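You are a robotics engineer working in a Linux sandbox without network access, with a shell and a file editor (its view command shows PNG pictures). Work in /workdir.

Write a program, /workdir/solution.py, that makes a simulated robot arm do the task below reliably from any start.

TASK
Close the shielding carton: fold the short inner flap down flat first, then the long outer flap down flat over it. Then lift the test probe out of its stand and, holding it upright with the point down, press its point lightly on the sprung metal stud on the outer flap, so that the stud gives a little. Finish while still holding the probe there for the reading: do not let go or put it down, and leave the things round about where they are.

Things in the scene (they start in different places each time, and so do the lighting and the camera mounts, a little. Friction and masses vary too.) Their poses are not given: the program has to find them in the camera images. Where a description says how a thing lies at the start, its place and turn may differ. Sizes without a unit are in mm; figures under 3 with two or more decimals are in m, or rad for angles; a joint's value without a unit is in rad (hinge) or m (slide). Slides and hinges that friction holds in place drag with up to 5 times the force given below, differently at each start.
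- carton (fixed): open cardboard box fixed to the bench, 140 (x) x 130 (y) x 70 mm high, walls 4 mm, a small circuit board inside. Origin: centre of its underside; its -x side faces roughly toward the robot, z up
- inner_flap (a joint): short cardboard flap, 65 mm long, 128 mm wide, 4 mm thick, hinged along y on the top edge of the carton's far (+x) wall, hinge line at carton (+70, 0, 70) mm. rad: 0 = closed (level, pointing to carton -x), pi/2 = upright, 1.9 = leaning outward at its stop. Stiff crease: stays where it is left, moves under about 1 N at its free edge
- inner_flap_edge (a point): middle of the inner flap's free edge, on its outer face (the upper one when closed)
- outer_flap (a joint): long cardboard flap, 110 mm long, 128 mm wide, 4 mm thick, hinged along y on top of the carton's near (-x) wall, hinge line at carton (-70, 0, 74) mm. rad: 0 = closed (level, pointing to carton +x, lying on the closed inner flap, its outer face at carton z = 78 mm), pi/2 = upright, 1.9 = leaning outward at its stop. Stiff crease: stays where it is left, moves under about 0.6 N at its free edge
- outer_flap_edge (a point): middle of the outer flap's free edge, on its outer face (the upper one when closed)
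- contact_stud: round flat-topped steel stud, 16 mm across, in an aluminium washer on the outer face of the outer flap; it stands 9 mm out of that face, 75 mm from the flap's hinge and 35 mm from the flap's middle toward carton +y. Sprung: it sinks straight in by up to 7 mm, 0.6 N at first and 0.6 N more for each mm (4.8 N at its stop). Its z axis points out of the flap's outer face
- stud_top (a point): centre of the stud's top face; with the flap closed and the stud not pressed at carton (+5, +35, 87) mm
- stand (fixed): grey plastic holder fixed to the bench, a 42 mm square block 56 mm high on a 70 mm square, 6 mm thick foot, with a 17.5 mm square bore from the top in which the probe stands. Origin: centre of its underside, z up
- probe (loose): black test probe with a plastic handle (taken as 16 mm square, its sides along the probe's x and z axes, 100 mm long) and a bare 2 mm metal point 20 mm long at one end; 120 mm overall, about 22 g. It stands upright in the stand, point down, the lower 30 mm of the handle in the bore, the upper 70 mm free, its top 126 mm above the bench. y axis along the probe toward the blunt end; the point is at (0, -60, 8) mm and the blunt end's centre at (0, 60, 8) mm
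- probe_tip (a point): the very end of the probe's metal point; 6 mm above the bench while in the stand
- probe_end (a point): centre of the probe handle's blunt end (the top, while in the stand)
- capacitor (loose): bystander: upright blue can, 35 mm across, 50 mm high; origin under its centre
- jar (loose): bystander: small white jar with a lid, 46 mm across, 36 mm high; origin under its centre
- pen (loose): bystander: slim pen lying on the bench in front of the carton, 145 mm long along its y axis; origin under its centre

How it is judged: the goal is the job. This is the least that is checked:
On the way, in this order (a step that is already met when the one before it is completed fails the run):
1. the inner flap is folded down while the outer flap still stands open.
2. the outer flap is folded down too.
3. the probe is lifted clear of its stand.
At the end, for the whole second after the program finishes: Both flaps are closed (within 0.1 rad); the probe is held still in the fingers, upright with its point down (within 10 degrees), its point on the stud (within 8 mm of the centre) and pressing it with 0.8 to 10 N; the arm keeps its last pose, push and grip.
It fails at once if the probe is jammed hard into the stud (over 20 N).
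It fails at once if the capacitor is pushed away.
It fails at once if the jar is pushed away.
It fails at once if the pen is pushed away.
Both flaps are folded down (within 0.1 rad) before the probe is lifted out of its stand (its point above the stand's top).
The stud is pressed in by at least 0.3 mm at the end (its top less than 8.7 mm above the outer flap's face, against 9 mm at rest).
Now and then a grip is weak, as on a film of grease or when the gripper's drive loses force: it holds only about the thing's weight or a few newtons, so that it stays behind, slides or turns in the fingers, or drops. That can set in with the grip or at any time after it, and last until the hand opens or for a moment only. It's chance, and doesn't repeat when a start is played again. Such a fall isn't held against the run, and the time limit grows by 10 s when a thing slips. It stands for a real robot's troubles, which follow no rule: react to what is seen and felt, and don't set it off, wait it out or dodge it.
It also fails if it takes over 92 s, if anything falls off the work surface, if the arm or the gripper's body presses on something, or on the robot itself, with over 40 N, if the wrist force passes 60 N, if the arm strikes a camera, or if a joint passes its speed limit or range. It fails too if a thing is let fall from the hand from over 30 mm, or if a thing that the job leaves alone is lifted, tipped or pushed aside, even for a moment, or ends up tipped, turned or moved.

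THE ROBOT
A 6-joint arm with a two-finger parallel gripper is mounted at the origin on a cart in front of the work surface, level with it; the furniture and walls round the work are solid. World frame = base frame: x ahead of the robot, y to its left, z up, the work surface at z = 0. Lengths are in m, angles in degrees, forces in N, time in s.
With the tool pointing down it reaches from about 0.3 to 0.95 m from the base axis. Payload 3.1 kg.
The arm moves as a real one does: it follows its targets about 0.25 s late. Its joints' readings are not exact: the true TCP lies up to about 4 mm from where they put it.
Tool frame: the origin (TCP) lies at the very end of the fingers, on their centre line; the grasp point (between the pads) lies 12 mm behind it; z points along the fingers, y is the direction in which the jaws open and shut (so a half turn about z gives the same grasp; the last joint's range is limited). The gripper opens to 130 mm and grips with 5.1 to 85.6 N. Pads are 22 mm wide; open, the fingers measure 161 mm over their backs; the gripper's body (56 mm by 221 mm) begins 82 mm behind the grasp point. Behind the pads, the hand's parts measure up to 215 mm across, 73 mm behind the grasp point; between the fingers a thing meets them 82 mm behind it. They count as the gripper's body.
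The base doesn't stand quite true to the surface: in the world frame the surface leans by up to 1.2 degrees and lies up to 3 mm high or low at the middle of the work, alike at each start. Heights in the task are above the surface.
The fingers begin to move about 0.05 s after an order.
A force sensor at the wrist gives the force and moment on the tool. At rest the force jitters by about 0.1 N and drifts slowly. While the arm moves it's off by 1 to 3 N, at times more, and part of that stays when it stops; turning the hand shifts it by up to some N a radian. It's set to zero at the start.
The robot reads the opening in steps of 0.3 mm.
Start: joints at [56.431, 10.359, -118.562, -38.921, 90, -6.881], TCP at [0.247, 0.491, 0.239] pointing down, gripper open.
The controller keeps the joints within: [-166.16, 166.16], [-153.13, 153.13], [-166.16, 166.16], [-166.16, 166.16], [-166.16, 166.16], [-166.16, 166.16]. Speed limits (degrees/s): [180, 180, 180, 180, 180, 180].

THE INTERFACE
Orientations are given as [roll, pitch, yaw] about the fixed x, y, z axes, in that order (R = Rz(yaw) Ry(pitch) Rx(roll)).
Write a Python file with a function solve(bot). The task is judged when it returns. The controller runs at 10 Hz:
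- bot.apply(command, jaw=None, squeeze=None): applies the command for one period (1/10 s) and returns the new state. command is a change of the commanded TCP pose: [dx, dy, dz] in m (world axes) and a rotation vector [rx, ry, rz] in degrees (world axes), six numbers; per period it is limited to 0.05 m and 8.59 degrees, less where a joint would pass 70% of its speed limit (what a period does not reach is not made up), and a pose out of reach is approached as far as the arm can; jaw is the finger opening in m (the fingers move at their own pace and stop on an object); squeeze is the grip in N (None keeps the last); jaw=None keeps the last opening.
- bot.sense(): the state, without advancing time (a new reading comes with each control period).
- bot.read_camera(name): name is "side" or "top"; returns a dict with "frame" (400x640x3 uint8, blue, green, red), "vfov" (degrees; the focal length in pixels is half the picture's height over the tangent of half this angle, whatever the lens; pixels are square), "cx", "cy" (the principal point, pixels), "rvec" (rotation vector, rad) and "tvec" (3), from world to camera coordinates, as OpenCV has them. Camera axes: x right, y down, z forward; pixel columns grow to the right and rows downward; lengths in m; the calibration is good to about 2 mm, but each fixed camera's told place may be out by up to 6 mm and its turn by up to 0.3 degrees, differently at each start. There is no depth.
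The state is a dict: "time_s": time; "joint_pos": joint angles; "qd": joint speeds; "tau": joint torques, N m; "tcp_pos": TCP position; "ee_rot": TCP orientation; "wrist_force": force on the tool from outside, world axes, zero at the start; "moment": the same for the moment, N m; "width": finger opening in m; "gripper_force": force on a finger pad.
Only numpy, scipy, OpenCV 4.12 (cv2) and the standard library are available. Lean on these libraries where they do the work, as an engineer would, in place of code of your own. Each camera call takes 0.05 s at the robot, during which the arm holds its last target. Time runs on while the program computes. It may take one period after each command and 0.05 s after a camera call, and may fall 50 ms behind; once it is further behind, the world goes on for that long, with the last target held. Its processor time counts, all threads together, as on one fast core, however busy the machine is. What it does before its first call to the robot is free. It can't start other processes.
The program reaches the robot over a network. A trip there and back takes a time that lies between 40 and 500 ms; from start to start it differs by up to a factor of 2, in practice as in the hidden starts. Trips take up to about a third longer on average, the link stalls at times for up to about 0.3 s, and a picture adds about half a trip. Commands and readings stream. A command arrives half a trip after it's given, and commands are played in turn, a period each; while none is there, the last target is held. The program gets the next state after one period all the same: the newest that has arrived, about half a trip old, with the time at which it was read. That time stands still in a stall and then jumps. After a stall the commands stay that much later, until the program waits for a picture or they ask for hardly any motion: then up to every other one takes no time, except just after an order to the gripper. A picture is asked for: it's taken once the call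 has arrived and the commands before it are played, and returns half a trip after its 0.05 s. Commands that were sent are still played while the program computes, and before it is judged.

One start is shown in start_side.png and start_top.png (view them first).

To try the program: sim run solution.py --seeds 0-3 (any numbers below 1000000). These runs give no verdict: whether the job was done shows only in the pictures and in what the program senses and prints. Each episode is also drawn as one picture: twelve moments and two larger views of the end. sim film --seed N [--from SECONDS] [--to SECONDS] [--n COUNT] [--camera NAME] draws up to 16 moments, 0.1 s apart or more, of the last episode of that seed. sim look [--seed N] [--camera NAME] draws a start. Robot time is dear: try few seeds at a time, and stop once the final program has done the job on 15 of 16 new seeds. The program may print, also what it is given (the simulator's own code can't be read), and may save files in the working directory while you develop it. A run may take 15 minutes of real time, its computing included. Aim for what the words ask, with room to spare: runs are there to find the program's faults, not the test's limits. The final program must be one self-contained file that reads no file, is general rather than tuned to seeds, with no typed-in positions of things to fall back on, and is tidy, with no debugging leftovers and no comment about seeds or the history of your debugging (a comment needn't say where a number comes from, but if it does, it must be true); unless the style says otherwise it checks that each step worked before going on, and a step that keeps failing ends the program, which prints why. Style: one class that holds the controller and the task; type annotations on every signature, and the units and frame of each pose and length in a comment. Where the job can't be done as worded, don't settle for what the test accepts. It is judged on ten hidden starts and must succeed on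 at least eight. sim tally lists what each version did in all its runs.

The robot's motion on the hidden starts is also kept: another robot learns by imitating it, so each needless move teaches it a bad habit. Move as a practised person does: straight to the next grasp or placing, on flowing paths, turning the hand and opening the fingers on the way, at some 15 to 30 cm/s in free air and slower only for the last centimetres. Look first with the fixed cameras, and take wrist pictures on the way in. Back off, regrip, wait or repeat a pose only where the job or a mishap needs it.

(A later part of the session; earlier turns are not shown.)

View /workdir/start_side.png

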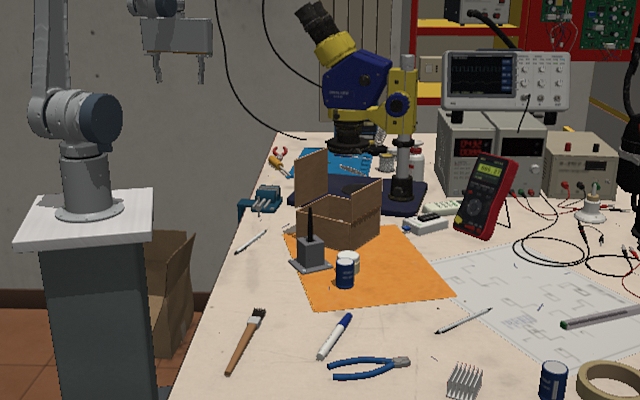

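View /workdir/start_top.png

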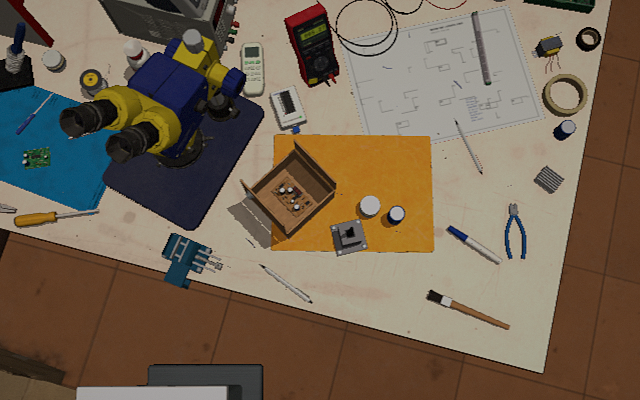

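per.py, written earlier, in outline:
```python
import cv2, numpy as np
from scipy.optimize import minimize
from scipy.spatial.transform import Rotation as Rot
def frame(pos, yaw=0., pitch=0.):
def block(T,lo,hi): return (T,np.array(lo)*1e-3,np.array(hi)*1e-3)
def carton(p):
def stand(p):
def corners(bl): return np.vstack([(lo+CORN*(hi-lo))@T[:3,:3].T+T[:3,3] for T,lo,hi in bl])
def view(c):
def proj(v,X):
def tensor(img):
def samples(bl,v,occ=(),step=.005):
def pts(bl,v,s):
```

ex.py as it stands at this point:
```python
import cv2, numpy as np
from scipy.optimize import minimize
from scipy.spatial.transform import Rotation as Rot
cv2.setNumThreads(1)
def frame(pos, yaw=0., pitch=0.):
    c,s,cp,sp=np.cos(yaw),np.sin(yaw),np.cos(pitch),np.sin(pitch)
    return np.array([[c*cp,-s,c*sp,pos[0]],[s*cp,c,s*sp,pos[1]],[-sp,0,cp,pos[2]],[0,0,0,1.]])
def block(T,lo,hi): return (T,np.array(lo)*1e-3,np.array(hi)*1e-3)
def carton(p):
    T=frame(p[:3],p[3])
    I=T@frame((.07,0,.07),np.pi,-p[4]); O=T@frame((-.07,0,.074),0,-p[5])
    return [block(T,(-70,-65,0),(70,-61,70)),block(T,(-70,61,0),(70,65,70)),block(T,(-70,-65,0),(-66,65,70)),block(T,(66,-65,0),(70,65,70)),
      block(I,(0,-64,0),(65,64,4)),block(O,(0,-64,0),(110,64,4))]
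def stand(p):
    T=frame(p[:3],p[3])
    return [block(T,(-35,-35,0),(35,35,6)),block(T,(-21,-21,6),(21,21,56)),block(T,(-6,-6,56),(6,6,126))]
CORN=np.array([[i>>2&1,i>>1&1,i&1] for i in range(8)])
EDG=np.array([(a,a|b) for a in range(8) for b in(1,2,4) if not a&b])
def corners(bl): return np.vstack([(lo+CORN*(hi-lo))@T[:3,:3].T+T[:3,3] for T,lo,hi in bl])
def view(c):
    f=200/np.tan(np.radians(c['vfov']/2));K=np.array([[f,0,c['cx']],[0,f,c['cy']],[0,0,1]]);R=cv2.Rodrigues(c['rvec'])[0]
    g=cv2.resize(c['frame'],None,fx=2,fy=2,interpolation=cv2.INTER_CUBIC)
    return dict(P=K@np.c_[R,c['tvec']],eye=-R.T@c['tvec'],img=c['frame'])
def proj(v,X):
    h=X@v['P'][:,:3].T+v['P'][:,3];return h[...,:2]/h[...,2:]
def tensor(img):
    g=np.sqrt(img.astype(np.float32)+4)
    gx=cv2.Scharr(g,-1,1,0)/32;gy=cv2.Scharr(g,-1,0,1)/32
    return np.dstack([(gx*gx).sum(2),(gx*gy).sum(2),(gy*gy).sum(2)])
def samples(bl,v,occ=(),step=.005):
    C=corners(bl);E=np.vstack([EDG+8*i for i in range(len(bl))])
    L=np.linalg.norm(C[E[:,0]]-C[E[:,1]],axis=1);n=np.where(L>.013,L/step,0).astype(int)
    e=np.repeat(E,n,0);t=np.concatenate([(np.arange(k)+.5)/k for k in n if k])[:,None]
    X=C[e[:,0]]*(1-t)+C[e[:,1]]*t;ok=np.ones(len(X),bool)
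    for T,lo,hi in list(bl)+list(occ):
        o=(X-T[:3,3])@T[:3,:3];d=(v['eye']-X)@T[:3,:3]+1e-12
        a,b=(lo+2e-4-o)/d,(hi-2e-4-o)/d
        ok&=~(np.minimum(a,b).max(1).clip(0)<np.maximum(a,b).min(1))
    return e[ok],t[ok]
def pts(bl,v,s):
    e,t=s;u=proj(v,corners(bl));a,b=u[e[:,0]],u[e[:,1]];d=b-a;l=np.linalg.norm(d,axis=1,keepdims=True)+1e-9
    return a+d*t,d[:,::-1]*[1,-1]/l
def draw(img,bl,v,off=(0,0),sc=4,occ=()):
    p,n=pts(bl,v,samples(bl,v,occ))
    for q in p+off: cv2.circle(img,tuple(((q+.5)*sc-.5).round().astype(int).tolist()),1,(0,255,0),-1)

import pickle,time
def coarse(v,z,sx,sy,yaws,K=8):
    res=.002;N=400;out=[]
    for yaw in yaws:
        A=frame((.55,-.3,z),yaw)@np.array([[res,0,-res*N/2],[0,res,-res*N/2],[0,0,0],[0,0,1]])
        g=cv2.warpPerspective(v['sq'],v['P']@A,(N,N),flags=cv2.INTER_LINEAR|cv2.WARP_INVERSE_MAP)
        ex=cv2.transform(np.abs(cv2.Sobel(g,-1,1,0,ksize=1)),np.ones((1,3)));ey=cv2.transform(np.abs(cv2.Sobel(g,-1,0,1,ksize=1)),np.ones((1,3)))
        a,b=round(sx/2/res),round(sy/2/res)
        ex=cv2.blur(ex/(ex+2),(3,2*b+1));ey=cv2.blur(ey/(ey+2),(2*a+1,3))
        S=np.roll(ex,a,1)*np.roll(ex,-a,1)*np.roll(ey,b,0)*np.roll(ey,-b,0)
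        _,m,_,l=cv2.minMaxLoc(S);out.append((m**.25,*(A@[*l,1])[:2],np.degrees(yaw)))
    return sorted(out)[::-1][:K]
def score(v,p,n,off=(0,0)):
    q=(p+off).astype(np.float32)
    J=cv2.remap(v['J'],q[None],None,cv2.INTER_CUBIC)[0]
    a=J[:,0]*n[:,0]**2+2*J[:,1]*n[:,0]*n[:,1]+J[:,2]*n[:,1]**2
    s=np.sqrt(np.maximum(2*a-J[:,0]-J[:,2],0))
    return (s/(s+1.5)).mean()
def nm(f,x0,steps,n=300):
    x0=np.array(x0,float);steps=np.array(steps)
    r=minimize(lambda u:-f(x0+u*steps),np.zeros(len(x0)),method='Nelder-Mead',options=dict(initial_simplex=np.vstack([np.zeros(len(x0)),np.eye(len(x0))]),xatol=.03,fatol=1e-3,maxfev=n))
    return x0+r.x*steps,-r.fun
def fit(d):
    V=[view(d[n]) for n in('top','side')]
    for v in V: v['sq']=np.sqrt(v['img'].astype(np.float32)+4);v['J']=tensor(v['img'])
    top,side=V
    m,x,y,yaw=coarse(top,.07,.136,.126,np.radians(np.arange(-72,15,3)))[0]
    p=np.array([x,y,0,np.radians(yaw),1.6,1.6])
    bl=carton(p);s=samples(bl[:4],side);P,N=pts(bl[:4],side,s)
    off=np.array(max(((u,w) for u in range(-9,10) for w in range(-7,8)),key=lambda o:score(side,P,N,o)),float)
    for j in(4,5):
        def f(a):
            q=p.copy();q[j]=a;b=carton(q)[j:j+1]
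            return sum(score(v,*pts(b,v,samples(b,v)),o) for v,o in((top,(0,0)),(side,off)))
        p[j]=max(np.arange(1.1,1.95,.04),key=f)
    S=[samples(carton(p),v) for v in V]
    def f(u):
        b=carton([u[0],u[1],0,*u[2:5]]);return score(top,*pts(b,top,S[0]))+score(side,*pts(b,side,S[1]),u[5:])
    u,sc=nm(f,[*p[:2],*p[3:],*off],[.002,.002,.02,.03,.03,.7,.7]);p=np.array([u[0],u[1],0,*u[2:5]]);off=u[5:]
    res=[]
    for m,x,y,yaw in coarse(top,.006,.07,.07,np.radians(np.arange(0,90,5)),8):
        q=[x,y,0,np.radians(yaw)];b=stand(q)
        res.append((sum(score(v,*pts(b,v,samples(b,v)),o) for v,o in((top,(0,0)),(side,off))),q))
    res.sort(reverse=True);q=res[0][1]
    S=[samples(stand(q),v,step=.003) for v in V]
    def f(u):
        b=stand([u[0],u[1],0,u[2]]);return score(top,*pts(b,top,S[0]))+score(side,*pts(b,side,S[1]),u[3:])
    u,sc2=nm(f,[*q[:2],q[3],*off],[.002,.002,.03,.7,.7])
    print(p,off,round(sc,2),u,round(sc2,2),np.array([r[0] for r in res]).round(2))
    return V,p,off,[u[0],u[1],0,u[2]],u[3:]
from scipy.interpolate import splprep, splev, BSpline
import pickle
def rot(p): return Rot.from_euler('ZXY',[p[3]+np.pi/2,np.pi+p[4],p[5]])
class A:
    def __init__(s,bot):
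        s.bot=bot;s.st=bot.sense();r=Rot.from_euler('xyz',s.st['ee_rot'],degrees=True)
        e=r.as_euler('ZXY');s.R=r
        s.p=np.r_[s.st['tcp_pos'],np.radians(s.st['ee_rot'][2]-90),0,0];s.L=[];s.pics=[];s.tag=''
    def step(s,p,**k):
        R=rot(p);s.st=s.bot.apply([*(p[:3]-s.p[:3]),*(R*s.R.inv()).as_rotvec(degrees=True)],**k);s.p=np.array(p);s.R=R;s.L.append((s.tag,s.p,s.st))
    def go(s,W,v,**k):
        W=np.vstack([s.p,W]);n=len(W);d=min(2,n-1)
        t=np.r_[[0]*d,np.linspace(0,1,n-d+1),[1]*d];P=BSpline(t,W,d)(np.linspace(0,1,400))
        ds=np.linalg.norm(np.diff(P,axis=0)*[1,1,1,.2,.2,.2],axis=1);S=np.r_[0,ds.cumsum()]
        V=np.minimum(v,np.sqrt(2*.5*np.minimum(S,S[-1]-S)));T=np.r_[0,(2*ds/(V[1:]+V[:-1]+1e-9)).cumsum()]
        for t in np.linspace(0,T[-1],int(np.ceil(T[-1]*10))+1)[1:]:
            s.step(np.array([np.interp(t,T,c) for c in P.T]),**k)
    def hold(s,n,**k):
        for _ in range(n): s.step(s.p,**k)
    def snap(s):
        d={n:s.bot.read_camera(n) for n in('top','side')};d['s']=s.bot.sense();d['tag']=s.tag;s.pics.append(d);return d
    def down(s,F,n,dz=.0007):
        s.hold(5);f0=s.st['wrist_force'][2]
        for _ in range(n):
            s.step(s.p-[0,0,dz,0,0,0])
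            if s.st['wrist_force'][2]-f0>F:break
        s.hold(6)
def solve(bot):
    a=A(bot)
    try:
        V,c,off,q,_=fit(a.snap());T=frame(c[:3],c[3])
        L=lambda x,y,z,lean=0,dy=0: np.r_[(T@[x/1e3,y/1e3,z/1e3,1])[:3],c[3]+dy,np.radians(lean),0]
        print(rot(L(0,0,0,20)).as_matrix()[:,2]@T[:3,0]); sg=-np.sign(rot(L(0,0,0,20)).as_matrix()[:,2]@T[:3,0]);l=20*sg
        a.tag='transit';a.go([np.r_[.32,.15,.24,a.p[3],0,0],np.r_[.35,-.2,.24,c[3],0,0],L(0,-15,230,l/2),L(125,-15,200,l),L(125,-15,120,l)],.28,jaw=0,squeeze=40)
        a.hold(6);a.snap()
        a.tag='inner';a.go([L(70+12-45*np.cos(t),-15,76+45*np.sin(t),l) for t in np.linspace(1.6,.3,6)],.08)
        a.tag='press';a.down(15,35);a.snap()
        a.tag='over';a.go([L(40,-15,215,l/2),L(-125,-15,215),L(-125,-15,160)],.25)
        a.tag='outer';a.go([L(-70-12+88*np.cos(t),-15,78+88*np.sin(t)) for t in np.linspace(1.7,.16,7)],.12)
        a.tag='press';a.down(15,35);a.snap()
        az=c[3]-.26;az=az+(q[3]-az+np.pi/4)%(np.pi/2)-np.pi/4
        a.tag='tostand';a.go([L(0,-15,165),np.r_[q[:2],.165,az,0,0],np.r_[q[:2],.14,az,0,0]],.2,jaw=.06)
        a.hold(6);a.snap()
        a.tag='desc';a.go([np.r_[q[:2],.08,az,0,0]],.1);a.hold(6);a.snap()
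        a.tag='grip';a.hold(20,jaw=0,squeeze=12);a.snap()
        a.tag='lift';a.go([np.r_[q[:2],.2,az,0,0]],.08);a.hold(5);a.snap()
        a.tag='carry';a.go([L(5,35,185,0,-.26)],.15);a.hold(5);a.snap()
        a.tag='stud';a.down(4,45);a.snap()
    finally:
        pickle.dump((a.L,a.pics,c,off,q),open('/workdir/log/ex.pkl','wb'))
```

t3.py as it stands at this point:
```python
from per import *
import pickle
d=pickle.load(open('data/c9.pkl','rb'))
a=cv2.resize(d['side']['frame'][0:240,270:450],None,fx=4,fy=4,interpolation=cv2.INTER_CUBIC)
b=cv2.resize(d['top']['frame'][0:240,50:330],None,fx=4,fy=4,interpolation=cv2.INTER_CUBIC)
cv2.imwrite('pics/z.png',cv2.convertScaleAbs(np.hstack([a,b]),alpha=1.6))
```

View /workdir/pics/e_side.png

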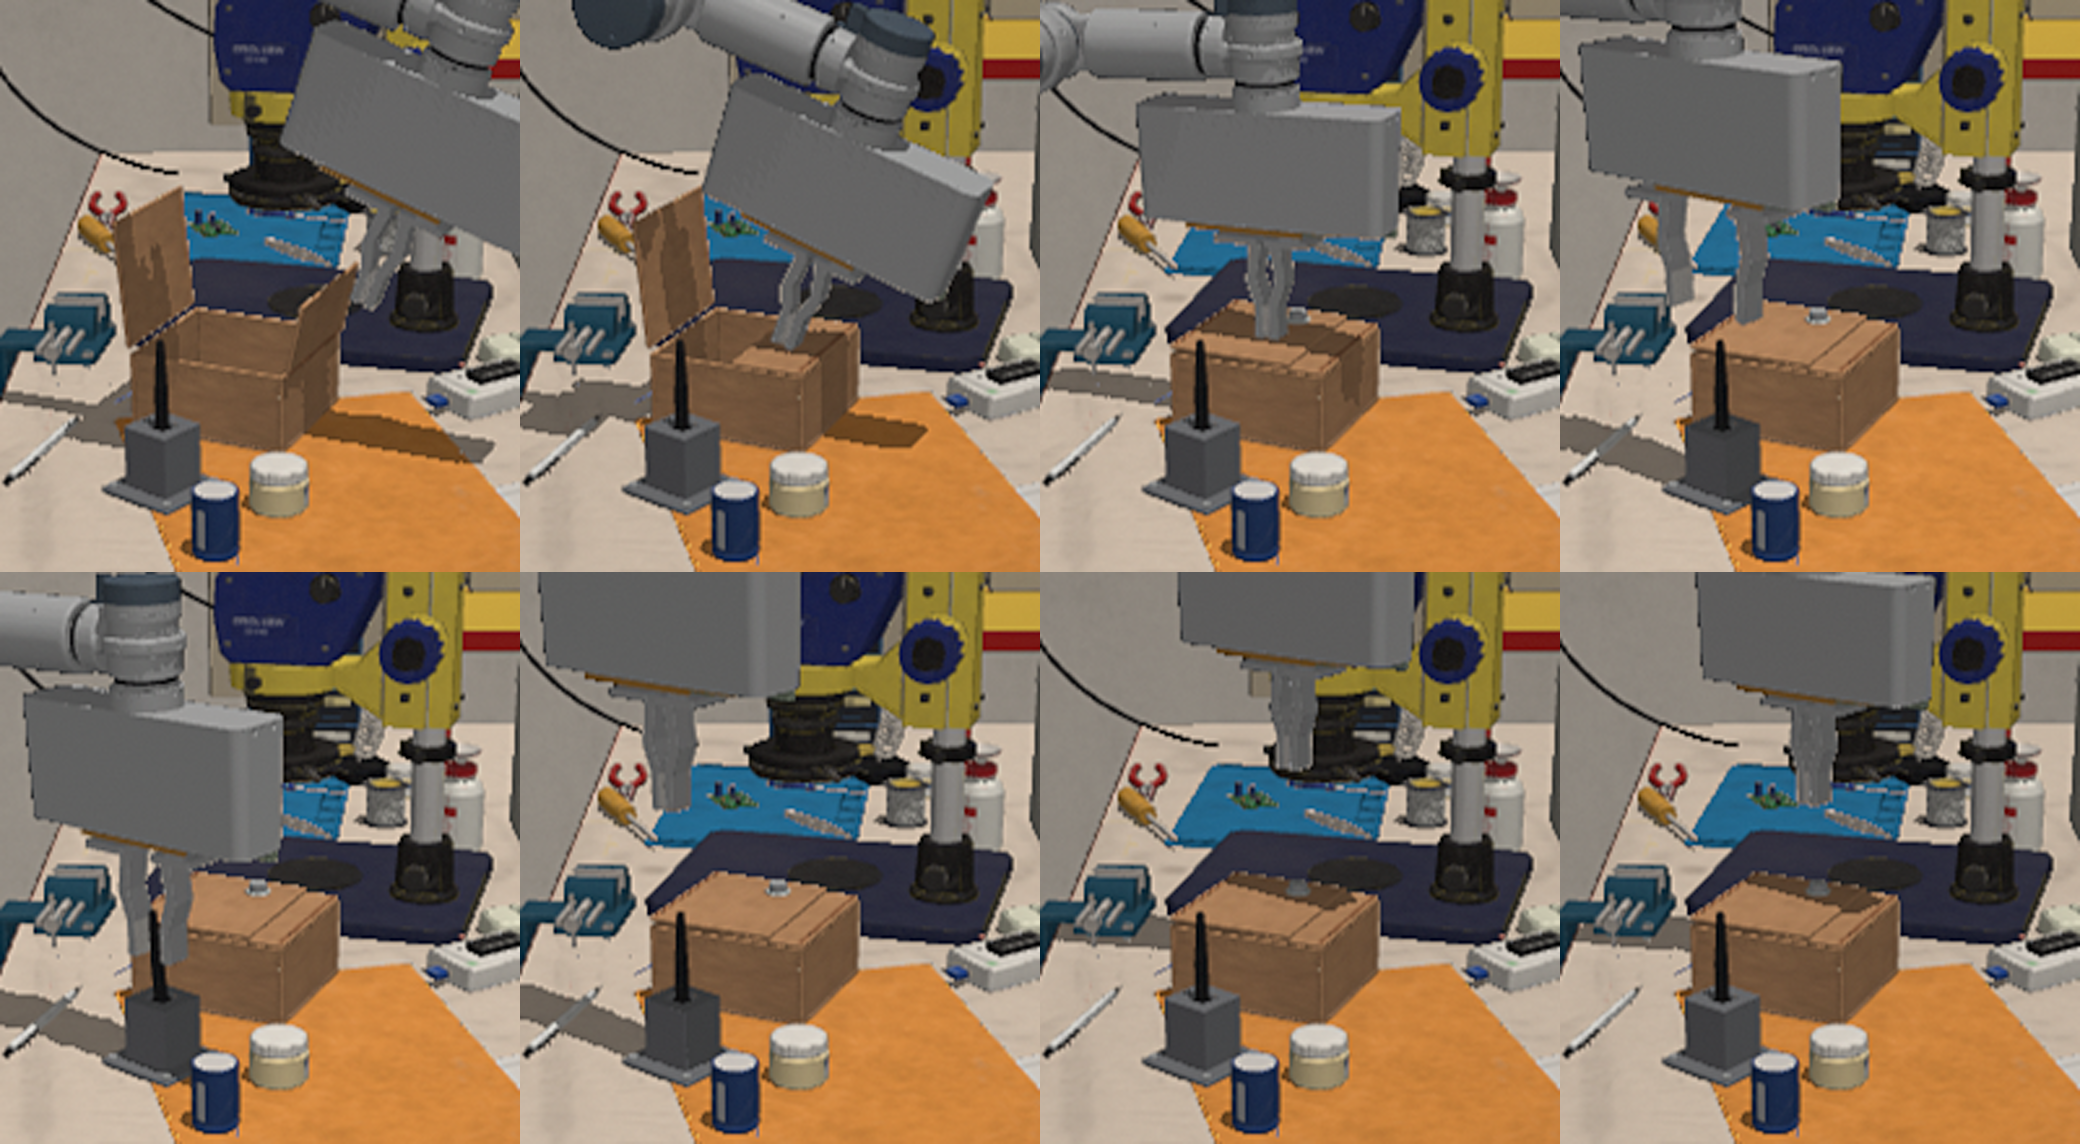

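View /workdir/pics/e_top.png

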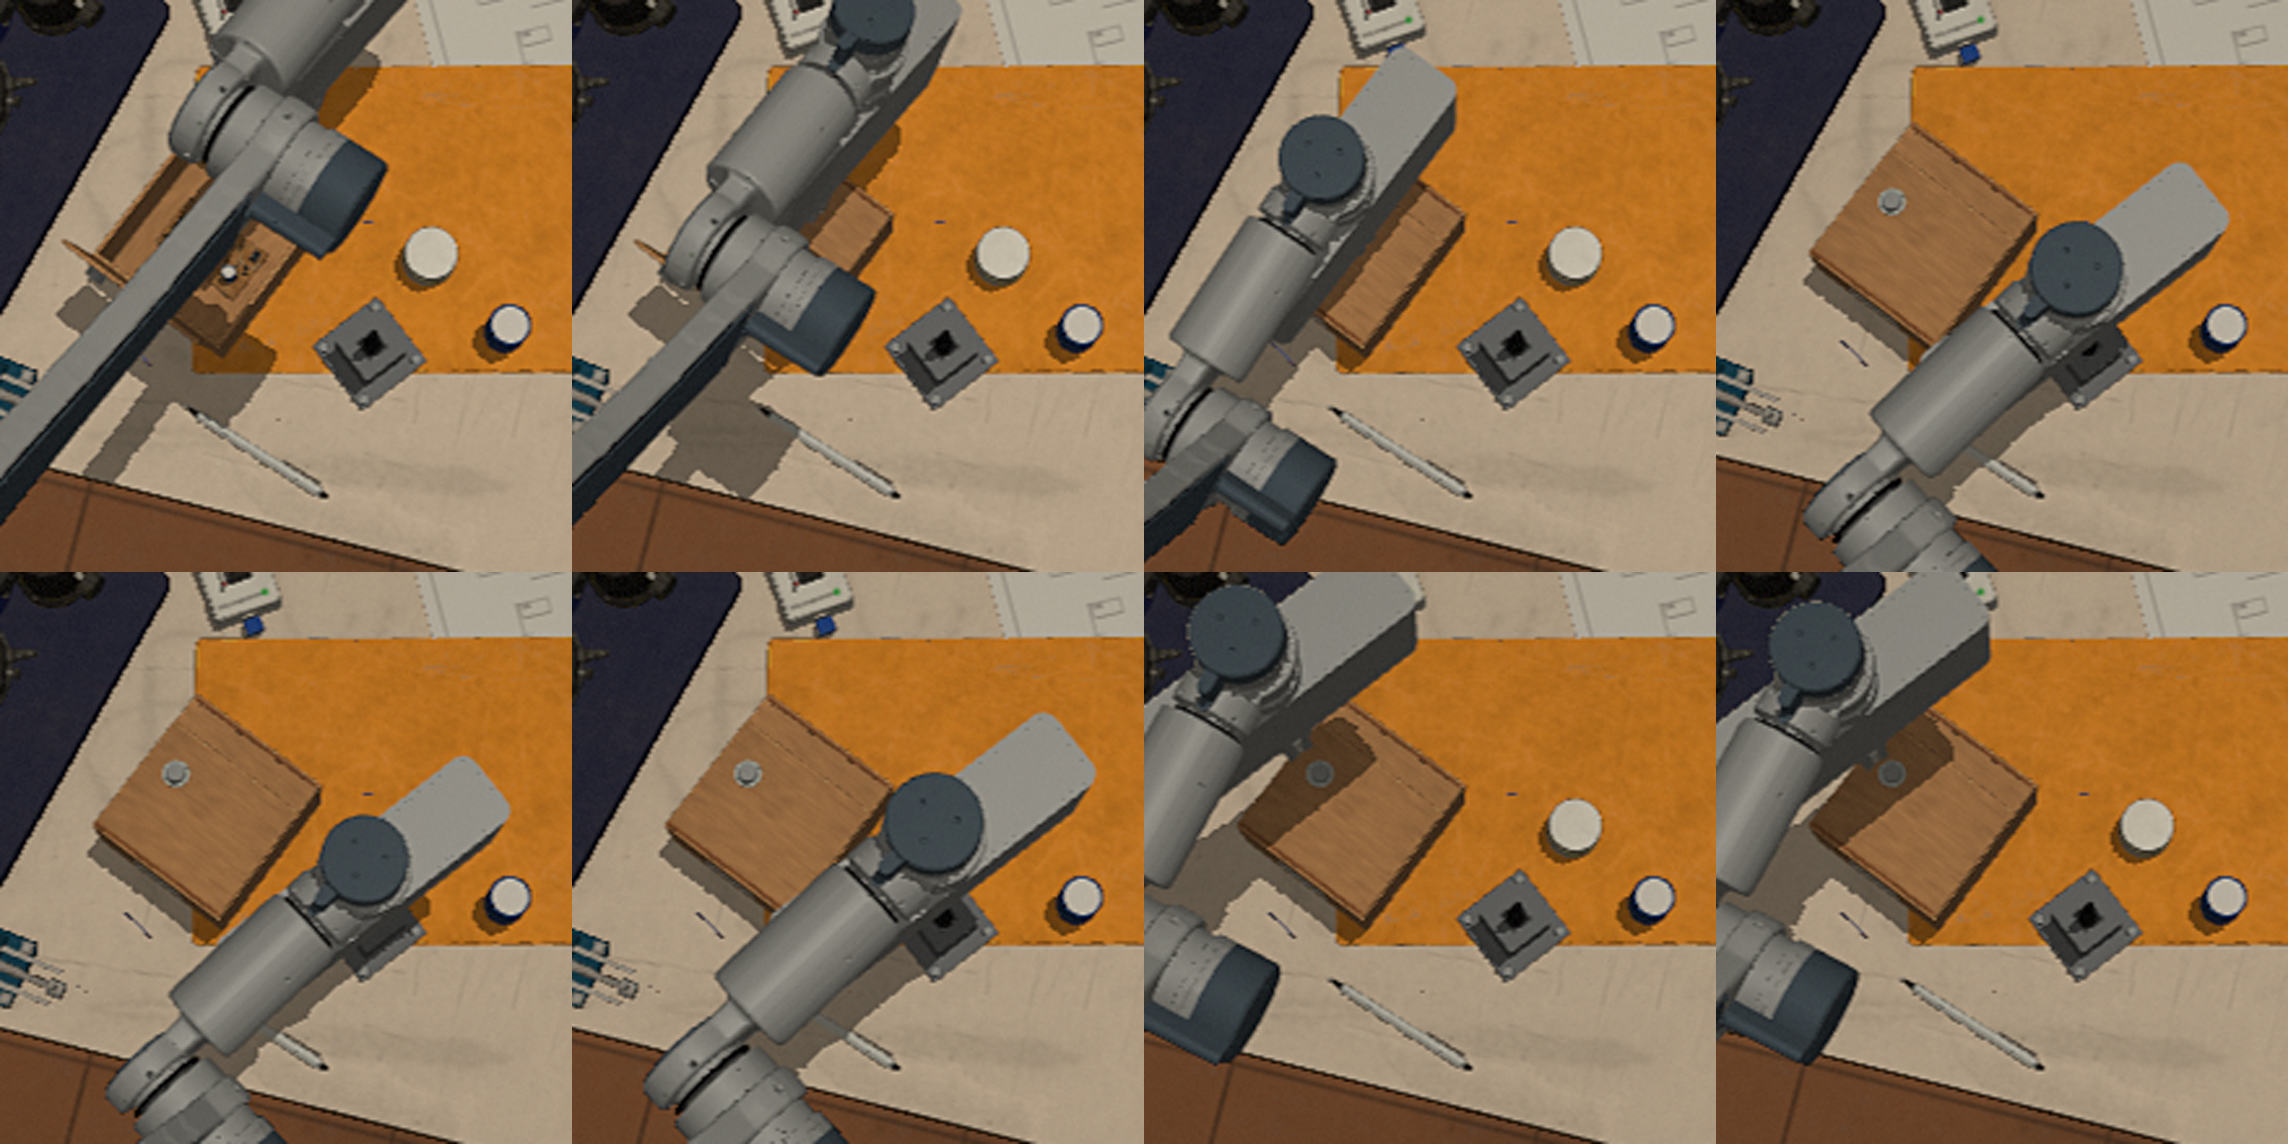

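```bash
cd /workdir; python3 - <<'E'
s=open('ex.py').read();s=s[:s.index('def solve')]+'''
def solve(bot):
    a=A(bot);a.p=np.r_[.247,.491,.239,np.radians(63.312-90),0,0];a.R=rot(a.p);a.snap()
    P=lambda x,y,z,az:np.r_[x,y,z,np.radians(az),0,0]
    a.go([P(.32,.15,.24,-27),P(.33,-.2,.24,-40),P(.39,-.56,.2,-80)],.28,jaw=0,squeeze=40)
    for x,y,az in((.39,-.56,-80),(.66,-.60,-40),(.69,-.41,-30)):
        a.go([P(*a.p[:2],.16,az),P(x,y,.16,az),P(x,y,.009,az)],.2);a.hold(3);a.snap();n=len(a.L)
        a.down(2,70,.0004);f0=a.L[n+3][2]['wrist_force'][2]
        s=a.st;print(s['tcp_pos'],a.p[:3],s['wrist_force'][2]-f0,s['ee_rot'],'free',a.L[n+3][2]['tcp_pos']-a.L[n+3][1][:3],[round(l[2]['tcp_pos'][2]*1e3,2) for l in a.L[n:] if l[2]['wrist_force'][2]-f0>1.2][:1])
    a.go([P(x,y,.12,az)],.2);a.hold(3);a.snap()
    pickle.dump((a.L,a.pics),open('/workdir/log/ex2.pkl','wb'))
'''
open('ex2.py','w').write(s)
E
sim run ex2.py --seeds 1
cat > t5.py <<'E'
from per import *
import pickle
pics=pickle.load(open('log/ex.pkl','rb'))[1];p2=pickle.load(open('log/ex2.pkl','rb'))[1]
I=[]
for d in (pics[3],pics[6],p2[1],p2[3]):
    R=[]
    for n in('top','side'):
        v=view(d[n]);X=d['s']['tcp_pos']+[0,0,.27];u=proj(v,X).round().astype(int)
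        im=cv2.resize(v['img'][u[1]-35:u[1]+35,u[0]-35:u[0]+35],None,fx=7,fy=7,interpolation=cv2.INTER_CUBIC)
        for h in(.25,.26,.27,.28,.29):
            q=(proj(v,d['s']['tcp_pos']+[0,0,h])-u+35.5)*7;cv2.circle(im,tuple(q.astype(int).tolist()),2,(0,0,255),-1)
        R.append(im)
    I.append(np.vstack(R))
cv2.imwrite('pics/z.png',cv2.convertScaleAbs(np.hstack(I),alpha=1.5))
E
python3 t5.py
```

View /workdir/pics/z.png

```text
seed 1: ran (33.64 s)
  peaks (forces smoothed over 0.04 s; joint_speed as a share of its limit): {'wrist_N': 27.71, 'joint_speed': 0.27}
  printed:
    [ 0.39003596 -0.5596538  -0.00665144] [ 0.39   -0.56   -0.0082] 21.67542934859958 [ 1.79892992e+02 -2.00119874e-02  1.01995531e+01] free [ 8.78748122e-06  4.10084240e-04 -4.77481957e-04] [np.float64(-6.51)]
    [ 0.66037916 -0.59992154 -0.0051348 ] [ 0.66  -0.6   -0.007] 12.35368573299067 [1.79885407e+02 1.50439630e-02 5.00258456e+01] free [ 3.97557887e-05  4.06731782e-04 -4.50836577e-04] [np.float64(-4.97)]
    [ 0.69024685 -0.40960163 -0.001667  ] [ 0.69   -0.41   -0.0034] 16.11330993807327 [1.79910993e+02 2.41364246e-02 6.00438974e+01] free [-2.19435958e-05  3.73054744e-04 -4.81605968e-04] [np.float64(-1.46)]
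seed 1 drawn, picture: /workdir/pics/film_15_1.png
1 run
```

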